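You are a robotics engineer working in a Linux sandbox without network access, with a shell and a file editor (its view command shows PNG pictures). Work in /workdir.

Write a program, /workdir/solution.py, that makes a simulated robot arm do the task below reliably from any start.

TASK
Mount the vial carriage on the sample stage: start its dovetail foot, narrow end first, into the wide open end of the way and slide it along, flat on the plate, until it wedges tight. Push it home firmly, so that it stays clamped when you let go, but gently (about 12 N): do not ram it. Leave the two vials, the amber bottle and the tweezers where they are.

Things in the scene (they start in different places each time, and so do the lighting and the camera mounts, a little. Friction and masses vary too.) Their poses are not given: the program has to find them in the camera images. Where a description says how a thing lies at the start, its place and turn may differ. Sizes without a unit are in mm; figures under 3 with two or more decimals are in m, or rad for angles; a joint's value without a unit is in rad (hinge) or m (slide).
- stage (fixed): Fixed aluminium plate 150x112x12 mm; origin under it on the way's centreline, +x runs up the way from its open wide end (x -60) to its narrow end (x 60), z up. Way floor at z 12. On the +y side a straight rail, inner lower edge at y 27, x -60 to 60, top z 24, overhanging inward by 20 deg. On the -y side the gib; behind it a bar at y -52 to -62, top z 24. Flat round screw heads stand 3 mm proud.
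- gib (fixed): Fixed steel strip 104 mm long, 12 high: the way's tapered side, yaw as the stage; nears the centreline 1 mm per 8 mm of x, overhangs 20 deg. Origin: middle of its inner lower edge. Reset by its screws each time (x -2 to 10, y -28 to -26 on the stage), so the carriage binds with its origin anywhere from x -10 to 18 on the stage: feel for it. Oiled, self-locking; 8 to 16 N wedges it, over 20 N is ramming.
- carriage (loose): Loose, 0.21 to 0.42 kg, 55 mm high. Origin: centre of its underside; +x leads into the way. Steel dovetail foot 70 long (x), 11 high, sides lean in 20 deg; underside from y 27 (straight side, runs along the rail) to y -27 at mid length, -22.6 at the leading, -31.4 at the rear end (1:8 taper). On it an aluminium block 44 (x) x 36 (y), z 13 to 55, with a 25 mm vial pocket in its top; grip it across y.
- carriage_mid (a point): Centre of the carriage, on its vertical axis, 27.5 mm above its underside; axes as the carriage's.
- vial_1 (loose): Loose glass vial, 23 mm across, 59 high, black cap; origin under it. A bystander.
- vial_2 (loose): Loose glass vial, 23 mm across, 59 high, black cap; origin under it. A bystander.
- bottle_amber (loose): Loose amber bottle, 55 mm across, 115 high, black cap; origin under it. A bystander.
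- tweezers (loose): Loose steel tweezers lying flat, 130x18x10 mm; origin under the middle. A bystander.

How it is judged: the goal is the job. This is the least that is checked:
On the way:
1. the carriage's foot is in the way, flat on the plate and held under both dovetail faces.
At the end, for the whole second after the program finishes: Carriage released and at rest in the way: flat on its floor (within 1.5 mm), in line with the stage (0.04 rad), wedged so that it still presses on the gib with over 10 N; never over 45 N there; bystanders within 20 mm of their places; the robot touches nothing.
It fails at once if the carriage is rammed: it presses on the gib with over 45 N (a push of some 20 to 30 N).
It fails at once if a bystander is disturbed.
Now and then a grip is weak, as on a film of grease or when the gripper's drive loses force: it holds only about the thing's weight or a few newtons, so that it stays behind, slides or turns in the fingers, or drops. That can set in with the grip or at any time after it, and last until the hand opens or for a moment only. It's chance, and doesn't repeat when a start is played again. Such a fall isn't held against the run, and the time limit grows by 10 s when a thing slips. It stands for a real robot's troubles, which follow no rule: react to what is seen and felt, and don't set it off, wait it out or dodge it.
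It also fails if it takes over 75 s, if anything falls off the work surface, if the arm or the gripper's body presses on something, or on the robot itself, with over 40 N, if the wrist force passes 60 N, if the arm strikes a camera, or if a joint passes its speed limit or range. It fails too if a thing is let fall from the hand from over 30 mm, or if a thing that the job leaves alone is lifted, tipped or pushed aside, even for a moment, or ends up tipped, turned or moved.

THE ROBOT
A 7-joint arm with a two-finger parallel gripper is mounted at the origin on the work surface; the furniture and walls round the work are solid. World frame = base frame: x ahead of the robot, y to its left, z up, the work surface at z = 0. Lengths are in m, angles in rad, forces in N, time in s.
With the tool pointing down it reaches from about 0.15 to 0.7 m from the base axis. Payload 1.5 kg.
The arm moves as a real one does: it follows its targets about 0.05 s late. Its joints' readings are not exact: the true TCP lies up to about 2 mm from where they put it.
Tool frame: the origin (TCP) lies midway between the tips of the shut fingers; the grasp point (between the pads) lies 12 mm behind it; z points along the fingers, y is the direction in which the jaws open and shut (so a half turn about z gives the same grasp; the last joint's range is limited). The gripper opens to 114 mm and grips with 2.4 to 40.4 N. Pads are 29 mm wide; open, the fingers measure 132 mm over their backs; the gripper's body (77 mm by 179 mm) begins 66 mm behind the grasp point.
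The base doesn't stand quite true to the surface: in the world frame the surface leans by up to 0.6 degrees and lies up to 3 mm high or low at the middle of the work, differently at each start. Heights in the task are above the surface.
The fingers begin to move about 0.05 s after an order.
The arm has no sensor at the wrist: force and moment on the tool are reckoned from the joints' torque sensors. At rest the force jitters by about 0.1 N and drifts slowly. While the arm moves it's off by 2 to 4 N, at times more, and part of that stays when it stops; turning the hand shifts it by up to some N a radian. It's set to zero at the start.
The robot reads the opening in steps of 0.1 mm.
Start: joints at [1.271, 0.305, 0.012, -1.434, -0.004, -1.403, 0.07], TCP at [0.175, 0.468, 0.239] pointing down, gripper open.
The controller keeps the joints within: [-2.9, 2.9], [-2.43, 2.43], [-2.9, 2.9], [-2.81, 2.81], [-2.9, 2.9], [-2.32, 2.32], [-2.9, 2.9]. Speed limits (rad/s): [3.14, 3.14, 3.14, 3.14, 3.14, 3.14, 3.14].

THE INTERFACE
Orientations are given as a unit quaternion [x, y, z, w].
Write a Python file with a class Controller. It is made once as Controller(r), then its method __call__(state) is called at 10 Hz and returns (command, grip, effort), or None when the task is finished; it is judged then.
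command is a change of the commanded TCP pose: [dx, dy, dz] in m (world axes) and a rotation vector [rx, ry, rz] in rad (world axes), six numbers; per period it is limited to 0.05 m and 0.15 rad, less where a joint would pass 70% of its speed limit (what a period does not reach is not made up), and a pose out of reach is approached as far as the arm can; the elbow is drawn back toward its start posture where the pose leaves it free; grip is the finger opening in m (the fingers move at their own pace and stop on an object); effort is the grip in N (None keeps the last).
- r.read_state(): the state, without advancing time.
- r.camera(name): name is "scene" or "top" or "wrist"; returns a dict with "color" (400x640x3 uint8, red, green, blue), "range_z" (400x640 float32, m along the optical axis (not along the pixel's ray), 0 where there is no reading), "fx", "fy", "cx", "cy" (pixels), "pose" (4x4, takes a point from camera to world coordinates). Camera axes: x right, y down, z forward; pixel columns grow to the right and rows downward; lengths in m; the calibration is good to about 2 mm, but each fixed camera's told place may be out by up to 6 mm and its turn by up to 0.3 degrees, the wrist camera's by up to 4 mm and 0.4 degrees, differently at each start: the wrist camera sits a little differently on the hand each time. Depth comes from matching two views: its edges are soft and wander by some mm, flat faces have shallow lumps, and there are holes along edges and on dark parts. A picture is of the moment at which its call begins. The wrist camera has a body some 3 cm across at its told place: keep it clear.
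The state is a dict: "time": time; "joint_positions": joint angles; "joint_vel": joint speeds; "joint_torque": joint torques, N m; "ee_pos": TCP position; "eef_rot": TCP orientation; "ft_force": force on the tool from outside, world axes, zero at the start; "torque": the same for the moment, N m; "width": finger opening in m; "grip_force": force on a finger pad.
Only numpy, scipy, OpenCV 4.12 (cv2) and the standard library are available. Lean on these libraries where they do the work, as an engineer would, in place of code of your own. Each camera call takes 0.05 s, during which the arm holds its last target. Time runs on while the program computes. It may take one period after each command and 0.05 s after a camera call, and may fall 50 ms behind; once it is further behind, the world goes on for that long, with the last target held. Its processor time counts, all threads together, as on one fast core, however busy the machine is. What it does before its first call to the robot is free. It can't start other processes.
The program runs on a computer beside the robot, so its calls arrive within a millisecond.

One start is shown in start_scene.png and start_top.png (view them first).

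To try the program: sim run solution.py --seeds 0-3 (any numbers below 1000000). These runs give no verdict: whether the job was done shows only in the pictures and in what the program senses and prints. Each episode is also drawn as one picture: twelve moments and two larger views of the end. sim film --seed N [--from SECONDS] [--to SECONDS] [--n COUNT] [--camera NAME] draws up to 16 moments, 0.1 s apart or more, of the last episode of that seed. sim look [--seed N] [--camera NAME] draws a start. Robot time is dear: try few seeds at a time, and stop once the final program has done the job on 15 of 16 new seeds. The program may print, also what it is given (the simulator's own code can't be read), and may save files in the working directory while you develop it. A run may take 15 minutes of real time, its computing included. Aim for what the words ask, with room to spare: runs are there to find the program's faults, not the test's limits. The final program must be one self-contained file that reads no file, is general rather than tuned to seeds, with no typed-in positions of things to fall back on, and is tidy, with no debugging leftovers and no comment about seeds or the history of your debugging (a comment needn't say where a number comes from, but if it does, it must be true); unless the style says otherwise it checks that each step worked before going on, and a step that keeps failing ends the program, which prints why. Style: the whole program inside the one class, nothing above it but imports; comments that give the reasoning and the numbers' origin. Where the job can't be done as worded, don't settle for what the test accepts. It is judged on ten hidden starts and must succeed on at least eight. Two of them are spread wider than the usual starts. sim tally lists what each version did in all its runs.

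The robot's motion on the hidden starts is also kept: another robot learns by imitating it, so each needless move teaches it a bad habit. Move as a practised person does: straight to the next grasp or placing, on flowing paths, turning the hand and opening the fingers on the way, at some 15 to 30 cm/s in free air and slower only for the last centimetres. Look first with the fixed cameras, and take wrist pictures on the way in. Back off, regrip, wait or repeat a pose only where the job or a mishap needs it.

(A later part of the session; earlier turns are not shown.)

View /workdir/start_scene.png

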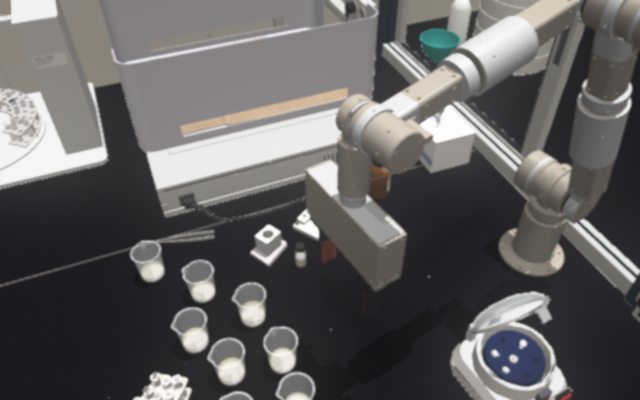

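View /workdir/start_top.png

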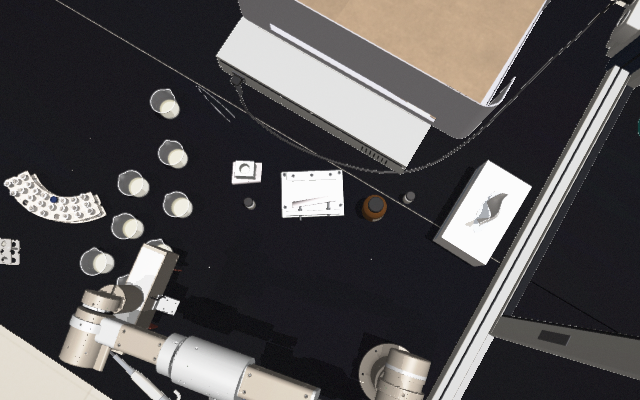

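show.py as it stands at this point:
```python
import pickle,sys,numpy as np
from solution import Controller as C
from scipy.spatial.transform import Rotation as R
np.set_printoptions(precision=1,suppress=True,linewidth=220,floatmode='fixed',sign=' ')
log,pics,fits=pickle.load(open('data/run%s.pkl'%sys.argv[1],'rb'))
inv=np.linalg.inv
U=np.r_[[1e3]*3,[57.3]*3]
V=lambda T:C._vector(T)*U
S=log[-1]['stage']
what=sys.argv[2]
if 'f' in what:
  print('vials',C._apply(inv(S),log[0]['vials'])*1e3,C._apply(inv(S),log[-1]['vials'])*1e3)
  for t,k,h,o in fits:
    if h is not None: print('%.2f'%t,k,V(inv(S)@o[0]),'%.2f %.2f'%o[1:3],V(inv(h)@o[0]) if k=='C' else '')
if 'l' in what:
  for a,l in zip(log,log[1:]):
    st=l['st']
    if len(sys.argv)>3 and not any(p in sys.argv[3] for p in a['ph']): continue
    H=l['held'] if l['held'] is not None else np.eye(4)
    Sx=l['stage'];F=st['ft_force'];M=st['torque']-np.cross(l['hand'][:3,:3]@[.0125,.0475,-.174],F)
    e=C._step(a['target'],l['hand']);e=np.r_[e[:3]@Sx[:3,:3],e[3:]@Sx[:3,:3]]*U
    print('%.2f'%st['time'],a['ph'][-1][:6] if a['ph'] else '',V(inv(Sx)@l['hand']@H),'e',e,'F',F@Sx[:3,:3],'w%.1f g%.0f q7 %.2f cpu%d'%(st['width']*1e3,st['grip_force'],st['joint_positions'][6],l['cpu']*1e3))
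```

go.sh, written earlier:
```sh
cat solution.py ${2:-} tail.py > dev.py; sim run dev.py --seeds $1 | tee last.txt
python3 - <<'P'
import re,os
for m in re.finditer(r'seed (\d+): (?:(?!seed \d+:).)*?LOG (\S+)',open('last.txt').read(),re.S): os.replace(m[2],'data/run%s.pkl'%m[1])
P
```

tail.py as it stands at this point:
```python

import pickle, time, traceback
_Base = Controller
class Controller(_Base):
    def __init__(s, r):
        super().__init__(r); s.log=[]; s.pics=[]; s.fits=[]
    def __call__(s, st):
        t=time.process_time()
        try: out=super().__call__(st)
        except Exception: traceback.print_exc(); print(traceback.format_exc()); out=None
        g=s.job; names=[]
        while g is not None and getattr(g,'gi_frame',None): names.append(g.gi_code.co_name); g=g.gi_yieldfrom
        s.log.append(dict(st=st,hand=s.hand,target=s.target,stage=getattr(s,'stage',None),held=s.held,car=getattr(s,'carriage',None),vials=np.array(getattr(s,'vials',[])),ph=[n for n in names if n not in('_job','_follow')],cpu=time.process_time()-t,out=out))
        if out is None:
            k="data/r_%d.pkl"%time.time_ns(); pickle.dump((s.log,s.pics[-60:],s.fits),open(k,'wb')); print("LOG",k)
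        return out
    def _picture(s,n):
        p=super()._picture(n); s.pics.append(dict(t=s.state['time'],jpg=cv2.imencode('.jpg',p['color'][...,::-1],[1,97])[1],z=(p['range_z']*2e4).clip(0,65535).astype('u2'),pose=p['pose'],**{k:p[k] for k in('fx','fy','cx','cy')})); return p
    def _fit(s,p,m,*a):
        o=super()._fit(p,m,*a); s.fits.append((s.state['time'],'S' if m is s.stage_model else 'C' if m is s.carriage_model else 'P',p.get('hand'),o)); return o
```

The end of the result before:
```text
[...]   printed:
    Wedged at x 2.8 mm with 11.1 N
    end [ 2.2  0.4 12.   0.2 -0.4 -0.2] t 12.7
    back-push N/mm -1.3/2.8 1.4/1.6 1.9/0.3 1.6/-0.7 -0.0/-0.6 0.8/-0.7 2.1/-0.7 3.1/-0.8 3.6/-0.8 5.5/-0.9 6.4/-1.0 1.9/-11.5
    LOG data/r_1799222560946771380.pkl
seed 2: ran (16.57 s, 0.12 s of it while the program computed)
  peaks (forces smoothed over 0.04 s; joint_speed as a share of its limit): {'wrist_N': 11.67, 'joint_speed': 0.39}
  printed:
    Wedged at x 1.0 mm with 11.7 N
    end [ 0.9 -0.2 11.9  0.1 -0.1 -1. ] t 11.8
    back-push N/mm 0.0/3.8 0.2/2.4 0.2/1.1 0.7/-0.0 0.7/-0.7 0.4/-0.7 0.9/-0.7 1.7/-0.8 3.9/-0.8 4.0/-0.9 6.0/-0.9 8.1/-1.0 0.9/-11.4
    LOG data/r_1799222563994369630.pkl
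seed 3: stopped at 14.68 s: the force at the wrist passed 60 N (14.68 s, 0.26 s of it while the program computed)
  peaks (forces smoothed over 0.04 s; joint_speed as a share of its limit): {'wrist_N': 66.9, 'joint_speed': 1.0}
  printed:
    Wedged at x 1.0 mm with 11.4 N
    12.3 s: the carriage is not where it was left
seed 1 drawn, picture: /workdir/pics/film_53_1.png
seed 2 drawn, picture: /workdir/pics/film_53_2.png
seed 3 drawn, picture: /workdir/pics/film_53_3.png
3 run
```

```bash
cd /workdir; python3 - <<'E'
s=open('tail.py').read()
s=s.replace("""        if out is None:
            k="data/r_%d.pkl"%time.time_ns(); pickle""","""        if '_recover' in names and not hasattr(s,'k'): s.k="data/r_%d.pkl"%time.time_ns(); print("LOG",s.k)
        if hasattr(s,'k') and len(s.log)%3==0: pickle.dump((s.log,s.pics[-6:],s.fits),open(s.k,'wb'))
        if out is None:
            k=getattr(s,'k',"data/r_%d.pkl"%time.time_ns()); pickle""")
open('tail.py','w').write(s)
E
bash go.sh 3; python3 show.py 3 fl _slide_in_get_behind_push_home_leave_recover | tail -150 | cut -c1-170
```

```text
seed 3: ran (27.27 s, 0.42 s of it while the program computed)
  peaks (forces smoothed over 0.04 s; joint_speed as a share of its limit): {'wrist_N': 22.43, 'joint_speed': 0.96}
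  printed:
    Wedged at x 0.9 mm with 11.3 N
    12.4 s: the carriage is not where it was left
    LOG data/r_1799222589427432401.pkl
    14.5 s: the hand has run into something
    Wedged at x 0.3 mm with 11.3 N
    17.6 s: the carriage is not where it was left
    20.2 s: the block is not between the fingers
    Wedged at x 1.2 mm with 11.3 N
    23.4 s: the carriage is not where it was left
    26.0 s: the block is not between the fingers
    Stopped: the carriage is not mounted after 6 attempts
    LOG data/r_1799222589427432401.pkl
seed 3 drawn, picture: /workdir/pics/film_54_3.png
1 run
24.20 C [12.8 -2.0 12.1  3.0  1.5 44.3] 0.00 0.40 [  50.8   -7.4 -132.5    4.6    4.4   45.2]
24.20 C [ -0.8 -13.5  11.4  -3.5  -3.9 -50.2] 0.00 0.40 [  37.3  -19.1 -132.2   -6.6   -2.6  -49.2]
24.20 C [ -4.9 -17.9  11.9  -2.4  -0.0  -0.4] 0.00 0.43 [  33.3  -23.6 -131.5   -3.4    3.2    0.4]
24.20 C [ -6.6 -16.8  12.9   2.8   1.7  38.3] 0.00 0.28 [  31.7  -22.5 -130.4    4.1    4.8   39.2]
24.20 C [  8.5   6.7  11.8   1.3   0.5 -30.2] 0.21 0.55 [  46.3    1.2 -132.7   -1.1    2.8  -29.4]
24.20 C [-2.6 15.2 12.5  2.0  0.9 -0.8] 0.00 0.55 [  35.1    9.6 -131.5    1.1    4.1    0.0]
24.20 C [ 9.9  6.1 12.2  0.8 -0.4 68.7] 0.00 0.65 [  47.7    0.6 -132.3    3.4    1.6   69.6]
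24.68 S [-0.0 -0.2 -0.2 -0.1  0.1  0.0] 0.98 0.78 
24.68 C [  3.4 -12.3  10.2 -13.5  -3.7   1.5] 0.96 0.55 [  26.6  -10.6 -119.6   -9.2   -0.6    0.7]
24.68 C [   2.9  -12.4   10.2   13.7    3.0 -176.7] 0.88 0.45 [  26.1  -10.7 -119.6    9.3   -0.0 -177.5]
24.82 S [ 0.0  0.0  0.0 -0.0  0.0  0.0] 0.99 0.84 
24.82 C [  3.1 -12.0  10.8 -13.5  -3.8   2.6] 0.92 0.59 [  10.5   -6.1 -109.2   -5.5   -0.5    2.0]
24.82 C [   2.9  -12.2   10.9   14.1    2.6 -173.9] 0.94 0.47 [  10.3   -6.4 -109.2    5.9   -0.2 -174.4]
7.01 _slide [-100.1   -6.0   11.6   -0.0   -0.2    0.2] e [-0.9 -0.3 -0.5 -0.0 -0.2  0.2] F [ 2.3 -3.6  6.3] w35.9 g35 q7 2.10 cpu0
7.11 _slide [-100.0   -5.8   11.6   -0.0   -0.1    0.2] e [-3.7 -0.4 -0.8 -0.0 -0.1  0.2] F [ 2.0 -3.6  5.9] w35.9 g35 q7 2.10 cpu0
7.21 _slide [-98.0  -4.7  11.7   0.2   0.1   0.3] e [-6.2  0.3 -1.2  0.2  0.1  0.3] F [-1.1  0.2  4.3] w35.9 g35 q7 2.10 cpu10
7.36 _slide [-92.7  -3.9  11.8   0.2   0.1   0.2] e [-6.8  0.8 -1.5  0.2  0.1  0.2] F [-0.3 -2.6  3.4] w35.9 g35 q7 2.10 cpu0
7.46 _slide [-86.2  -3.1  11.8   0.3   0.1   0.3] e [-7.2  1.2 -1.7  0.3  0.1  0.3] F [-0.1 -0.3  1.9] w35.9 g35 q7 2.09 cpu0
7.56 _slide [-77.0  -3.6  11.8   0.1  -0.0   0.2] e [-5.7  0.2 -1.8  0.1 -0.0  0.2] F [ 1.2 -0.4  1.5] w35.9 g35 q7 2.07 cpu0
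7.66 _slide [-67.9  -3.5  11.8   0.0  -0.1   0.5] e [-4.6 -0.2 -1.9  0.0 -0.1  0.5] F [ 0.1 -0.7  1.1] w35.9 g35 q7 2.06 cpu9
7.81 _slide [-57.3  -2.2  11.8   0.0  -0.1   0.1] e [-2.3  0.7 -1.9  0.0 -0.1  0.1] F [ 1.2  0.4 -2.0] w35.9 g35 q7 2.04 cpu0
7.91 _slide [-51.1  -3.6  11.9  -0.1  -0.1   0.2] e [-4.1 -1.2 -1.6 -0.1 -0.1  0.2] F [ 0.7 -1.5 -1.4] w35.9 g35 q7 2.03 cpu0
8.01 _slide [-42.4  -2.9  11.9  -0.1  -0.1   0.2] e [-3.1 -1.0 -1.5 -0.1 -0.1  0.2] F [ 1.4 -0.8 -1.0] w35.9 g35 q7 2.02 cpu0
8.11 _slide [-34.9  -2.3  11.9  -0.1  -0.1   0.1] e [-2.5 -0.9 -1.4 -0.1 -0.1  0.1] F [ 2.0 -2.0 -1.2] w35.9 g35 q7 2.01 cpu8
8.26 _slide [-27.1  -0.6  11.9  -0.0  -0.1  -0.2] e [-0.6  0.5 -1.2 -0.0 -0.1 -0.2] F [ 0.8 -0.7 -2.3] w35.9 g35 q7 2.00 cpu0
8.36 _slide [-22.9  -1.0  11.9  -0.1  -0.1  -0.0] e [-1.0 -0.2 -1.0 -0.1 -0.1 -0.0] F [ 1.5 -0.7 -1.4] w35.9 g35 q7 1.99 cpu0
8.46 _slide [-19.9  -0.9  11.9  -0.1  -0.1   0.0] e [-0.9 -0.3 -0.9 -0.1 -0.1  0.0] F [ 0.6 -2.2 -2.0] w35.9 g35 q7 1.99 cpu0
8.56 _slide [-18.9  -1.0  32.0  -0.4   0.3   0.1] e [ 0.1 -0.6 -0.8 -0.1 -0.1  0.0] F [ 1.2 -0.9 -2.6] w38.4 g0 q7 1.98 cpu0
8.66 _open [-16.9  -1.5  31.7  -0.5   0.3  -0.0] e [ 2.1 -1.0 -1.1 -0.3 -0.2 -0.1] F [ 0.8 -0.8 -1.8] w47.9 g0 q7 1.98 cpu0
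8.76 _get_b [-17.4  -2.1  31.8  -0.5   0.0  -0.1] e [ 4.8 -1.6 -1.1 -0.3 -0.0 -0.2] F [ 1.2 -1.0 -2.1] w51.5 g0 q7 2.00 cpu0
8.86 _get_b [-22.9  -1.9  33.2  -0.4  -0.6  -0.2] e [ 7.2 -1.4  0.1 -0.2  0.4 -0.2] F [ 3.1 -1.1 -2.5] w51.9 g0 q7 2.03 cpu0
8.96 _get_b [-33.7  -1.0  34.1  -0.1  -1.7  -0.2] e [ 6.6 -0.4  0.7  0.0  0.7 -0.2] F [ 3.3 -1.5 -1.7] w52.0 g0 q7 2.07 cpu0
9.06 _get_b [-45.8  -0.5  34.4   0.1  -2.8  -0.1] e [ 4.6  0.0  0.7  0.1  0.8 -0.1] F [ 0.7 -1.1 -0.4] w52.0 g0 q7 2.12 cpu0
9.16 _get_b [-56.6  -1.0  34.6   0.2  -3.9   0.1] e [ 1.2 -0.5  0.7  0.2  0.7  0.1] F [ 2.6 -2.4 -2.5] w52.0 g0 q7 2.16 cpu0
9.26 _get_b [-61.9  -1.2  34.4   0.1  -4.6   0.3] e [-1.6 -0.7  0.4  0.1  0.4  0.3] F [ 2.5 -1.9 -0.7] w49.6 g0 q7 2.18 cpu0
9.36 _get_b [-61.8  -0.8  34.0   0.1  -4.9   0.2] e [-1.5 -0.3  0.0  0.1  0.1  0.2] F [ 1.6 -2.1 -2.1] w39.8 g0 q7 2.19 cpu0
9.46 _get_b [-61.6  -0.8  33.6   0.0  -5.0   0.2] e [-1.3 -0.2 -0.4  0.0  0.0  0.2] F [ 1.9 -1.9 -2.1] w28.7 g0 q7 2.19 cpu0
9.56 _push_ [-61.0  -0.2  33.4   0.0  -5.0   0.2] e [-3.2  0.4 -0.6  0.0  0.0  0.2] F [ 2.2 -0.9 -1.3] w17.3 g0 q7 2.19 cpu0
9.66 _push_ [-58.4   1.1  32.8   0.0  -5.0   0.1] e [-3.1  1.7 -1.2  0.0 -0.0  0.1] F [ 1.1 -0.6 -1.2] w8.0 g0 q7 2.19 cpu0
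9.76 _push_ [-54.4   0.7  31.5  -0.1  -5.2   0.0] e [-1.6  1.2 -2.5 -0.1 -0.2  0.0] F [ 2.0 -1.5 -0.8] w6.2 g0 q7 2.19 cpu1
9.86 _push_ [-51.7   0.7  31.5  -0.1  -5.1   0.0] e [-1.4  1.2 -2.5 -0.1 -0.1  0.0] F [ 1.0 -1.6 -2.7] w6.0 g0 q7 2.18 cpu0
9.96 _push_ [-49.4   0.1  31.8  -0.1  -5.1   0.1] e [-1.5  0.7 -2.2 -0.1 -0.1  0.1] F [ 0.7 -1.4 -0.9] w6.0 g0 q7 2.18 cpu0
10.06 _push_ [-47.6  -0.1  32.3  -0.1  -5.1   0.2] e [-2.2  0.4 -1.7 -0.1 -0.1  0.2] F [ 0.1 -1.0 -2.8] w6.0 g0 q7 2.18 cpu0
10.16 _push_ [-46.1  -0.2  32.7  -0.0  -5.0   0.2] e [-3.3  0.3 -1.3 -0.0  0.0  0.2] F [ 0.9  0.2 -1.4] w6.0 g0 q7 2.17 cpu0
10.26 _push_ [-42.9  -0.1  32.9  -0.0  -5.0   0.2] e [-2.6  0.4 -1.1 -0.0 -0.0  0.2] F [ 2.7 -0.8 -2.8] w6.0 g0 q7 2.17 cpu0
10.36 _push_ [-40.2   0.1  33.0   0.0  -5.0   0.2] e [-2.4  0.6 -1.0  0.0 -0.0  0.2] F [ 1.5 -1.0 -2.7] w6.0 g0 q7 2.17 cpu0
10.46 _push_ [-37.6   0.2  33.1   0.0  -5.0   0.2] e [-2.2  0.8 -0.9  0.0 -0.0  0.2] F [ 0.6 -2.7 -1.4] w6.0 g0 q7 2.16 cpu0
10.56 _push_ [-36.0   0.3  33.2   0.1  -4.9   0.1] e [-3.1  0.9 -0.8  0.1  0.1  0.1] F [-1.7 -0.3 -1.8] w6.0 g1 q7 2.16 cpu0
10.66 _push_ [-35.9   0.3  33.2   0.1  -4.7   0.2] e [-5.5  0.9 -0.8  0.1  0.3  0.2] F [-4.0  0.1 -2.1] w6.0 g2 q7 2.16 cpu0
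10.76 _push_ [-35.8   0.3  33.2   0.2  -4.5   0.1] e [-7.9  0.9 -0.5  0.2  0.5  0.2] F [-5.7 -0.2 -1.7] w6.0 g4 q7 2.16 cpu0
10.86 _push_ [-35.7   0.4  33.3   0.3  -4.3   0.1] e [-10.4   0.9  -0.3   0.3   0.7   0.1] F [-7.8 -0.5  0.2] w6.0 g5 q7 2.16 cpu0
10.96 _push_ [-35.7   0.4  33.3   0.3  -4.1   0.1] e [-11.9   0.9  -0.2   0.3   0.9   0.1] F [-9.4 -1.0 -0.3] w6.0 g5 q7 2.16 cpu0
11.06 _push_ [-35.6   0.4  33.3   0.4  -4.0   0.1] e [-12.7   0.9  -0.0   0.4   1.0   0.1] F [-9.6 -0.8 -0.0] w6.0 g5 q7 2.16 cpu0
11.16 _push_ [-35.6   0.4  33.3   0.4  -3.9   0.1] e [-13.4   0.9   0.0   0.4   1.1   0.1] F [-9.9 -0.5 -0.2] w6.0 g6 q7 2.16 cpu0
11.26 _push_ [-35.6   0.4  33.4   0.4  -3.9   0.1] e [-13.9   0.9   0.1   0.4   1.1   0.1] F [-10.4  -0.9  -0.2] w6.0 g6 q7 2.16 cpu0
11.36 _withd [-35.6   0.4  33.3   0.4  -3.9   0.2] e [-11.7   0.8   0.1   0.4   0.9   0.2] F [-9.5 -0.6 -0.5] w6.0 g5 q7 2.16 cpu0
11.46 _withd [-35.7   0.3  33.3   0.4  -4.1   0.2] e [-6.3  0.5  0.1  0.3  0.6  0.2] F [-6.8  0.1 -1.6] w6.0 g4 q7 2.16 cpu0
11.56 _withd [-35.8   0.2  33.5   0.4  -4.2   0.4] e [ 0.0  0.1  0.2  0.1  0.1  0.4] F [-1.9  0.4 -4.6] w6.0 g2 q7 2.16 cpu0
11.66 _withd [-36.1  -0.9  34.1   0.2  -4.4   0.2] e [ 5.2 -1.2 -0.2 -0.2 -0.4  0.1] F [ 2.1 -1.6 -2.0] w6.0 g0 q7 2.17 cpu0
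11.76 _withd [-38.3  -0.1  36.0   0.2  -4.3  -0.0] e [ 5.3 -0.5 -5.0 -0.3 -0.4 -0.1] F [ 2.6 -0.7 -2.3] w8.5 g0 q7 2.17 cpu0
11.86 _withd [-39.4   0.2  43.8   0.0  -4.3  -0.1] e [ 4.3 -0.4 -8.5 -0.4 -0.4 -0.2] F [ 1.4 -1.3 -2.9] w18.3 g0 q7 2.18 cpu0
11.96 _withd [-41.2   0.6  56.7   0.1  -4.2  -0.1] e [ 2.5 -0.1 -9.2 -0.3 -0.3 -0.2] F [ 2.1 -0.9 -1.9] w29.4 g0 q7 2.18 cpu0
12.06 _withd [-41.7   0.9  70.5   0.2  -4.1  -0.0] e [ 2.1  0.1 -8.9 -0.3 -0.2 -0.1] F [ 3.0 -1.0 -2.4] w40.6 g0 q7 2.18 cpu0
12.16 _withd [-42.0   1.2  83.1   0.2  -4.1  -0.0] e [ 1.8  0.3 -7.6 -0.2 -0.2 -0.1] F [ 2.2 -0.4 -2.3] w50.0 g0 q7 2.18 cpu0
12.26 _withd [-43.0   1.5  92.5   0.3  -4.0   0.0] e [ 0.9  0.6 -4.9 -0.1 -0.1 -0.0] F [ 2.9 -0.5 -0.5] w51.7 g0 q7 2.18 cpu0
12.36 _withd [-43.8   1.7  96.7   0.3  -3.9   0.1] e [ 0.1  0.7 -1.7 -0.1 -0.1  0.0] F [ 2.1 -1.7 -1.5] w52.0 g0 q7 2.18 cpu29
12.51 _relax [-44.2   1.1  96.9   0.2  -4.0   0.2] e [-0.4 -0.3 -0.7 -0.1 -0.1  0.1] F [ 2.2 -2.1 -2.3] w52.0 g0 q7 2.18 cpu0
12.61 _relax [-44.7   1.1  96.9   0.4  -3.9   0.3] e [-1.0 -0.5  0.1 -0.0 -0.0  0.2] F [ 1.5 -0.6 -3.1] w52.0 g0 q7 2.18 cpu28
12.76 _rise [-44.9   1.6  98.0   0.4  -4.0   0.2] e [-0.9  0.1 -3.3 -0.0 -0.1  0.2] F [ 2.3 -1.5 -2.3] w52.0 g0 q7 2.18 cpu0
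12.86 _rise [-44.7   0.9 104.6   0.2  -4.1   0.2] e [ 0.0 -0.5 -7.5 -0.2 -0.2  0.1] F [ 1.5 -1.7 -2.9] w52.0 g0 q7 2.18 cpu0
12.96 _rise [-45.7   1.6 117.5   0.3  -4.0   0.2] e [-0.0  0.3 -7.8 -0.1 -0.1  0.1] F [ 2.3 -1.1 -2.5] w52.0 g0 q7 2.18 cpu0
13.06 _rise [-46.7   2.0 130.5   0.4  -3.9   0.1] e [-0.3  0.8 -6.1  0.0 -0.0  0.1] F [ 1.3 -0.8 -1.5] w52.0 g0 q7 2.18 cpu0
13.16 _rise [-47.4   2.1 139.4   0.5  -3.9   0.1] e [-0.6  0.9 -2.8  0.1  0.0  0.1] F [ 1.4 -0.8 -2.0] w52.0 g0 q7 2.19 cpu0
13.26 _rise [-47.3   1.8 142.1   0.5  -3.9   0.1] e [-0.6  0.6 -0.2  0.1  0.0  0.1] F [ 2.8 -1.1 -2.3] w52.0 g0 q7 2.19 cpu147
14.63 _relax [-5.4 -2.5 49.5 27.6 -6.6 -2.1] e [-1.1  1.2 -0.2 -0.5  0.5 -0.4] F [ 1.9 -1.2 -1.4] w52.0 g0 q7 2.88 cpu0
14.73 _relax [-5.2 -4.1 52.1 27.1 -6.8 -2.0] e [ 1.4  1.5 -1.4 -0.6  0.2 -0.5] F [ 2.1  5.1 -3.6] w52.0 g3 q7 2.86 cpu41
14.88 _get_b [-5.4 -4.8 53.5 26.0 -7.2 -1.8] e [ 3.4  0.5  1.2  0.1 -0.3 -0.3] F [ 2.1  0.3  3.4] w52.0 g2 q7 2.82 cpu0
14.98 _get_b [-7.4 -4.4 51.6 23.0 -7.4 -1.8] e [ 7.0  0.1  2.4  1.4 -0.8 -0.3] F [ 5.4  1.0  5.5] w52.0 g2 q7 2.72 cpu0
15.08 _get_b [-12.5  -3.8  47.5  17.9  -7.1  -1.5] e [ 9.4 -0.5  2.4  2.2 -1.0 -0.3] F [ 6.7  1.0 -0.3] w52.0 g2 q7 2.57 cpu0
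15.18 _get_b [-22.1  -4.4  43.5  11.8  -6.2  -1.3] e [ 7.7 -2.4  2.9  2.3 -0.6 -0.5] F [ 4.1 -0.0 -0.2] w52.0 g1 q7 2.42 cpu0
15.28 _get_b [-32.0  -4.2  39.3   6.0  -5.6  -0.5] e [ 4.6 -3.2  2.5  1.9 -0.3 -0.1] F [ 2.4 -0.8 -1.6] w52.0 g0 q7 2.30 cpu0
15.38 _get_b [-39.5  -1.0  36.2   2.1  -4.9   0.0] e [ 1.5 -0.7  1.7  1.4  0.1  0.2] F [ 2.3 -0.2 -1.2] w49.6 g0 q7 2.23 cpu0
15.48 _get_b [-41.6  -0.7  34.5   0.1  -4.8   0.0] e [ 0.1 -0.5  0.5  0.1  0.2  0.0] F [ 2.4 -0.8 -1.7] w39.8 g0 q7 2.21 cpu0
15.58 _get_b [-42.5  -1.6  33.8  -0.3  -4.8   0.2] e [-0.8 -1.4 -0.2 -0.3  0.2  0.1] F [ 1.9 -1.4 -1.8] w28.7 g0 q7 2.20 cpu1
15.68 _push_ [-42.5  -1.6  33.7  -0.3  -4.8   0.3] e [-3.3 -1.4 -0.3 -0.3  0.2  0.3] F [ 1.6  0.4 -0.4] w17.3 g0 q7 2.20 cpu0
15.78 _push_ [-42.0  -0.7  33.5  -0.2  -4.7   0.5] e [-5.3 -0.5 -0.5 -0.2  0.3  0.5] F [ 2.4  0.9 -0.5] w8.0 g0 q7 2.20 cpu0
15.88 _push_ [-39.3  -1.4  32.3  -0.4  -4.8   0.5] e [-5.1 -1.3 -1.7 -0.4  0.2  0.5] F [ 1.9 -1.8 -1.4] w6.2 g0 q7 2.19 cpu0
15.98 _push_ [-36.5  -1.9  31.1  -0.5  -4.8   0.4] e [-4.8 -1.7 -2.9 -0.5  0.2  0.4] F [ 1.4 -1.2 -0.1] w6.0 g1 q7 2.19 cpu0
16.08 _push_ [-36.4  -1.9  31.2  -0.4  -4.6   0.3] e [-7.1 -1.8 -2.8 -0.4  0.4  0.3] F [-1.6 -1.2 -4.0] w6.0 g2 q7 2.19 cpu0
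16.18 _push_ [-36.3  -1.9  31.3  -0.3  -4.3   0.3] e [-9.6 -1.7 -2.7 -0.3  0.7  0.3] F [-5.1 -1.5 -3.6] w6.0 g4 q7 2.18 cpu0
16.28 _push_ [-36.2  -1.9  31.4  -0.2  -4.0   0.4] e [-12.0  -1.7  -2.2  -0.2   1.0   0.3] F [-7.7 -2.0 -1.6] w6.0 g5 q7 2.18 cpu0
16.38 _push_ [-36.2  -1.9  31.4  -0.1  -3.9   0.4] e [-13.2  -1.7  -1.8  -0.1   1.1   0.4] F [-8.7 -2.3 -1.6] w6.0 g5 q7 2.17 cpu0
16.48 _push_ [-36.2  -1.9  31.4  -0.1  -3.8   0.4] e [-13.9  -1.7  -1.5  -0.1   1.2   0.4] F [-9.4 -2.8 -0.7] w6.0 g6 q7 2.17 cpu0
16.58 _withd [-36.2  -1.9  31.4  -0.1  -3.8   0.4] e [-11.6  -1.6  -1.3  -0.1   1.1   0.4] F [-9.4 -3.0 -0.9] w6.0 g5 q7 2.17 cpu0
16.68 _withd [-36.3  -2.0  31.4  -0.1  -3.9   0.5] e [-6.3 -1.2 -1.0 -0.1  0.7  0.3] F [-6.4 -2.2 -1.5] w6.0 g4 q7 2.17 cpu0
16.78 _withd [-36.4  -2.0  31.5  -0.1  -4.0   0.5] e [ 0.0 -0.7 -0.4 -0.1  0.3  0.2] F [-0.7 -1.4 -4.4] w6.0 g2 q7 2.18 cpu0
16.88 _withd [-36.9  -3.4  31.9  -0.4  -4.1   0.4] e [ 5.0 -1.7 -0.6 -0.3 -0.2 -0.0] F [ 2.1 -1.9 -1.3] w6.0 g0 q7 2.18 cpu0
16.98 _withd [-39.3  -2.8  33.6  -0.6  -3.9   0.2] e [ 4.9 -1.0 -5.4 -0.5 -0.1 -0.2] F [ 2.2 -0.8 -3.4] w8.5 g0 q7 2.18 cpu0
17.08 _withd [-41.2  -3.5  41.3  -0.8  -3.9   0.4] e [ 3.0 -1.8 -9.0 -0.7 -0.1 -0.1] F [ 2.8 -0.5 -1.1] w18.3 g0 q7 2.18 cpu0
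17.18 _withd [-42.8  -3.0  54.3  -0.7  -3.8   0.4] e [ 1.4 -1.4 -9.6 -0.6 -0.0 -0.0] F [ 1.4 -1.6 -1.8] w29.4 g0 q7 2.18 cpu0
17.28 _withd [-43.2  -2.7  68.1  -0.6  -3.8   0.4] e [ 1.0 -1.3 -9.3 -0.5  0.0 -0.0] F [ 2.5 -0.6 -1.5] w40.6 g0 q7 2.18 cpu0
17.38 _withd [-43.5  -2.4  80.7  -0.6  -3.8   0.4] e [ 0.7 -1.1 -8.0 -0.5  0.1 -0.0] F [ 0.9 -2.5 -1.6] w50.0 g0 q7 2.18 cpu0
17.48 _withd [-44.1  -2.0  90.1  -0.5  -3.7   0.5] e [ 0.2 -0.8 -5.3 -0.4  0.1  0.0] F [ 1.6 -1.1 -1.8] w51.7 g0 q7 2.18 cpu0
17.58 _withd [-44.4  -1.3  94.2  -0.4  -3.7   0.6] e [-0.7 -0.7 -2.1 -0.3  0.2  0.1] F [ 1.6  0.1 -1.2] w52.0 g0 q7 2.18 cpu36
17.73 _relax [-44.8  -2.0  94.4  -0.5  -3.7   0.9] e [-0.8 -1.1 -0.9 -0.3  0.1  0.3] F [ 1.8 -0.3 -1.3] w52.0 g0 q7 2.18 cpu0
17.83 _relax [-46.2  -2.8  94.2  -0.6  -3.6   1.1] e [-1.8 -1.5 -0.0 -0.2  0.1  0.4] F [ 1.5  0.1 -1.5] w52.0 g0 q7 2.17 cpu26
17.98 _rise [-46.4  -2.8  95.1  -0.7  -3.6   1.1] e [-1.7 -1.5 -3.7 -0.3  0.2  0.4] F [ 2.1 -1.0 -1.9] w52.0 g0 q7 2.17 cpu0
18.08 _rise [-46.2  -3.3 101.9  -0.8  -3.7   1.0] e [-0.8 -2.1 -7.9 -0.5  0.0  0.3] F [ 0.8 -0.6 -2.0] w52.0 g0 q7 2.17 cpu0
18.18 _rise [-46.8  -2.0 115.1  -0.7  -3.6   0.9] e [-0.5 -0.9 -8.2 -0.3  0.1  0.2] F [ 3.0 -0.9 -2.3] w52.0 g0 q7 2.17 cpu0
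18.28 _rise [-47.4  -1.1 128.6  -0.5  -3.6   0.8] e [-0.3 -0.0 -6.8 -0.2  0.1  0.1] F [ 2.9 -0.1 -1.7] w52.0 g0 q7 2.18 cpu0
18.38 _rise [-47.9  -0.6 138.5  -0.4  -3.6   0.7] e [-0.3  0.5 -3.6 -0.1  0.2  0.0] F [ 2.6 -0.6 -0.9] w52.0 g0 q7 2.18 cpu0
18.48 _rise [-47.9  -0.6 142.1  -0.4  -3.6   0.7] e [-0.3  0.5 -0.4 -0.0  0.1  0.0] F [ 2.3 -0.7 -2.6] w52.0 g0 q7 2.18 cpu140
20.35 _relax [  3.5 -10.9   9.8 -14.5  -4.7   1.7] e [ 0.4  2.4  0.2  0.4 -0.1 -0.0] F [ 0.9 -3.1  4.9] w42.8 g37 q7 1.99 cpu0
20.45 _relax [  1.9  -3.9  32.1 -14.4  -4.8   1.5] e [ 0.2  1.6 -0.4  0.3 -0.0  0.0] F [ 0.9 -2.7  4.3] w42.8 g37 q7 1.99 cpu0
20.55 _open [  2.4  -4.5  32.3 -14.5  -4.7   1.7] e [ 0.4  1.0 -0.2  0.1 -0.1  0.2] F [ 1.5  0.7  8.2] w45.2 g5 q7 1.99 cpu41
20.70 _get_b [  2.5  -7.2  33.0 -14.6  -4.8   2.0] e [ 3.7 -2.0  0.4 -1.1 -0.3  0.5] F [ 2.7 -3.1  9.5] w51.6 g5 q7 1.99 cpu0
20.80 _get_b [  1.1  -6.1  32.0 -12.7  -5.5   1.1] e [10.4 -2.0 -0.9 -1.8 -0.9 -0.1] F [ 4.6 -2.9  3.2] w51.9 g3 q7 2.03 cpu0
20.90 _get_b [-7.6 -4.1 30.6 -9.5 -5.5  0.6] e [12.2 -1.2 -2.7 -2.1 -0.8 -0.3] F [ 4.3 -1.4 -0.7] w52.0 g0 q7 2.07 cpu0
21.00 _get_b [-27.8  -4.1  29.7  -5.9  -4.9   0.9] e [ 2.6 -2.6 -3.9 -2.0  0.0  0.4] F [ 3.2 -0.4 -0.9] w52.0 g0 q7 2.11 cpu0
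21.10 _get_b [-39.1  -3.5  30.4  -2.8  -4.8   1.1] e [-0.4 -3.0 -3.5 -1.6  0.2  0.9] F [ 2.5 -1.3 -1.8] w52.0 g0 q7 2.16 cpu0
21.20 _get_b [-44.9  -2.9  31.2  -0.9  -4.8   0.8] e [-2.6 -2.9 -2.8 -0.9  0.2  0.7] F [ 1.2 -0.0 -1.7] w49.6 g0 q7 2.20 cpu0
21.30 _get_b [-44.9  -1.4  32.5  -0.2  -4.9   0.4] e [-2.6 -1.4 -1.5 -0.2  0.1  0.3] F [ 2.0 -0.3 -0.2] w39.8 g0 q7 2.21 cpu0
21.40 _get_b [-42.5   0.4  33.7   0.0  -4.9  -0.1] e [-0.2  0.4 -0.3  0.0  0.1 -0.1] F [ 2.9 -0.1 -2.0] w28.7 g0 q7 2.21 cpu0
21.50 _push_ [-40.5   1.2  34.4   0.1  -4.9  -0.4] e [-0.7  1.2  0.4  0.1  0.1 -0.4] F [ 1.6 -0.6 -2.1] w17.3 g0 q7 2.21 cpu0
21.60 _push_ [-38.3   1.2  34.9   0.2  -4.8  -0.4] e [-0.9  1.2  0.9  0.2  0.2 -0.4] F [ 1.7 -1.9 -1.6] w8.0 g0 q7 2.21 cpu0
21.70 _push_ [-35.8   1.3  35.2   0.2  -4.8  -0.4] e [-1.0  1.3  1.2  0.2  0.2 -0.3] F [ 1.7 -0.5 -0.9] w6.2 g0 q7 2.21 cpu0
21.80 _push_ [-35.6   1.1  35.4   0.3  -4.7  -0.0] e [-3.3  1.1  1.4  0.3  0.3  0.0] F [ 0.2  1.0 -1.2] w6.0 g0 q7 2.20 cpu0
21.90 _push_ [-35.5   0.4  35.5   0.3  -4.5  -0.2] e [-5.7  0.4  1.5  0.3  0.5 -0.2] F [-2.2 -1.2 -1.5] w6.0 g2 q7 2.20 cpu0
22.00 _push_ [-35.4   0.4  35.6   0.4  -4.3  -0.1] e [-8.1  0.4  1.6  0.4  0.7 -0.1] F [-5.6 -1.8 -2.2] w6.0 g4 q7 2.19 cpu0
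22.10 _push_ [-35.4   0.4  35.6   0.4  -4.0  -0.2] e [-10.4   0.4   1.9   0.4   1.0  -0.1] F [-8.1 -2.7 -1.6] w6.0 g5 q7 2.19 cpu0
22.20 _push_ [-35.4   0.4  35.6   0.5  -3.9  -0.2] e [-11.5   0.4   2.1   0.5   1.1  -0.1] F [-8.5 -2.6 -0.8] w6.0 g5 q7 2.19 cpu0
22.30 _push_ [-35.3   0.4  35.7   0.5  -3.8  -0.2] e [-12.4   0.4   2.3   0.5   1.2  -0.2] F [-9.7 -2.2 -0.1] w6.0 g5 q7 2.19 cpu0
22.40 _withd [-35.3   0.4  35.7   0.5  -3.8  -0.2] e [-10.3   0.4   2.1   0.5   1.1  -0.2] F [-9.7 -2.8 -0.3] w6.0 g5 q7 2.19 cpu0
22.50 _withd [-35.4   0.4  35.7   0.6  -3.8  -0.1] e [-5.3  0.2  1.5  0.4  0.7  0.0] F [-6.3 -1.6 -0.8] w6.0 g4 q7 2.19 cpu0
22.60 _withd [-35.5   0.3  35.8   0.6  -4.0  -0.1] e [ 0.6  0.0  0.9  0.2  0.3  0.1] F [-1.8 -0.2 -4.8] w6.0 g2 q7 2.19 cpu0
22.70 _withd [-35.7   0.2  36.8   0.6  -4.1  -0.4] e [ 5.5 -0.2  0.4  0.1 -0.2 -0.2] F [ 0.7 -1.2 -1.6] w6.0 g0 q7 2.20 cpu0
22.80 _withd [-37.5   0.7  40.2   0.5  -4.0  -0.7] e [ 5.9  0.2 -3.1 -0.0 -0.2 -0.5] F [ 1.0 -2.3 -2.8] w8.5 g0 q7 2.20 cpu0
22.90 _withd [-38.6   2.0  49.7   0.6  -3.9  -0.9] e [ 4.8  1.4 -4.9  0.1 -0.1 -0.7] F [ 1.7 -1.4 -2.5] w18.3 g0 q7 2.21 cpu0
23.00 _withd [-40.2   2.3  62.7   0.7  -3.7  -0.8] e [ 3.2  1.6 -5.5  0.2  0.0 -0.6] F [ 1.6 -0.5 -2.6] w29.4 g0 q7 2.21 cpu0
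23.10 _withd [-40.8   2.4  76.5   0.7  -3.7  -0.8] e [ 2.6  1.6 -5.1  0.2  0.1 -0.6] F [ 1.5 -1.5 -2.7] w40.6 g0 q7 2.20 cpu0
23.20 _withd [-41.1   2.7  89.1   0.8  -3.7  -0.8] e [ 2.4  1.8 -3.8  0.2  0.1 -0.6] F [ 0.9  0.2 -1.3] w50.0 g0 q7 2.20 cpu0
23.30 _withd [-41.7   2.9  98.3   0.8  -3.6  -0.8] e [ 1.8  2.0 -1.4  0.3  0.2 -0.6] F [ 1.3  0.7 -2.1] w51.7 g0 q7 2.20 cpu0
23.40 _withd [-43.0   3.2 102.3   0.8  -3.5  -0.8] e [ 0.7  1.8  1.3  0.3  0.3 -0.5] F [ 2.8 -1.4 -3.2] w52.0 g0 q7 2.20 cpu32
23.55 _relax [-43.3   2.5 102.5   0.8  -3.5  -0.7] e [ 0.1  0.2  0.8  0.1  0.1 -0.2] F [ 2.0 -1.4 -2.6] w52.0 g0 q7 2.20 cpu0
23.65 _relax [-43.8   3.4 103.0   0.8  -3.4  -0.8] e [-0.8  0.1  0.8  0.1  0.1 -0.0] F [ 1.4 -0.0 -1.9] w52.0 g0 q7 2.20 cpu25
23.80 _rise [-44.2   3.6 105.3   0.9  -3.4  -0.9] e [-0.9  0.4 -1.4  0.2  0.2 -0.1] F [ 2.0 -1.8 -2.5] w52.0 g0 q7 2.20 cpu0
23.90 _rise [-44.0   3.4 112.9   0.8  -3.4  -0.9] e [ 0.0  0.2 -4.3  0.1  0.1 -0.2] F [ 2.0 -1.9 -2.4] w52.0 g0 q7 2.20 cpu0
24.00 _rise [-44.4   4.2 124.8   0.9  -3.3  -1.0] e [ 0.4  1.2 -4.6  0.2  0.2 -0.3] F [ 2.2 -0.8 -1.9] w52.0 g0 q7 2.21 cpu0
24.10 _rise [-44.9   4.5 136.0   1.0  -3.3  -1.1] e [ 0.4  1.6 -2.9  0.3  0.2 -0.3] F [ 1.3 -0.5 -2.6] w52.0 g0 q7 2.21 cpu0
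24.20 _rise [-45.5   4.4 141.9   1.0  -3.3  -1.0] e [-0.0  1.6  0.3  0.3  0.2 -0.2] F [ 1.2 -2.3 -0.9] w52.0 g0 q7 2.21 cpu141
```

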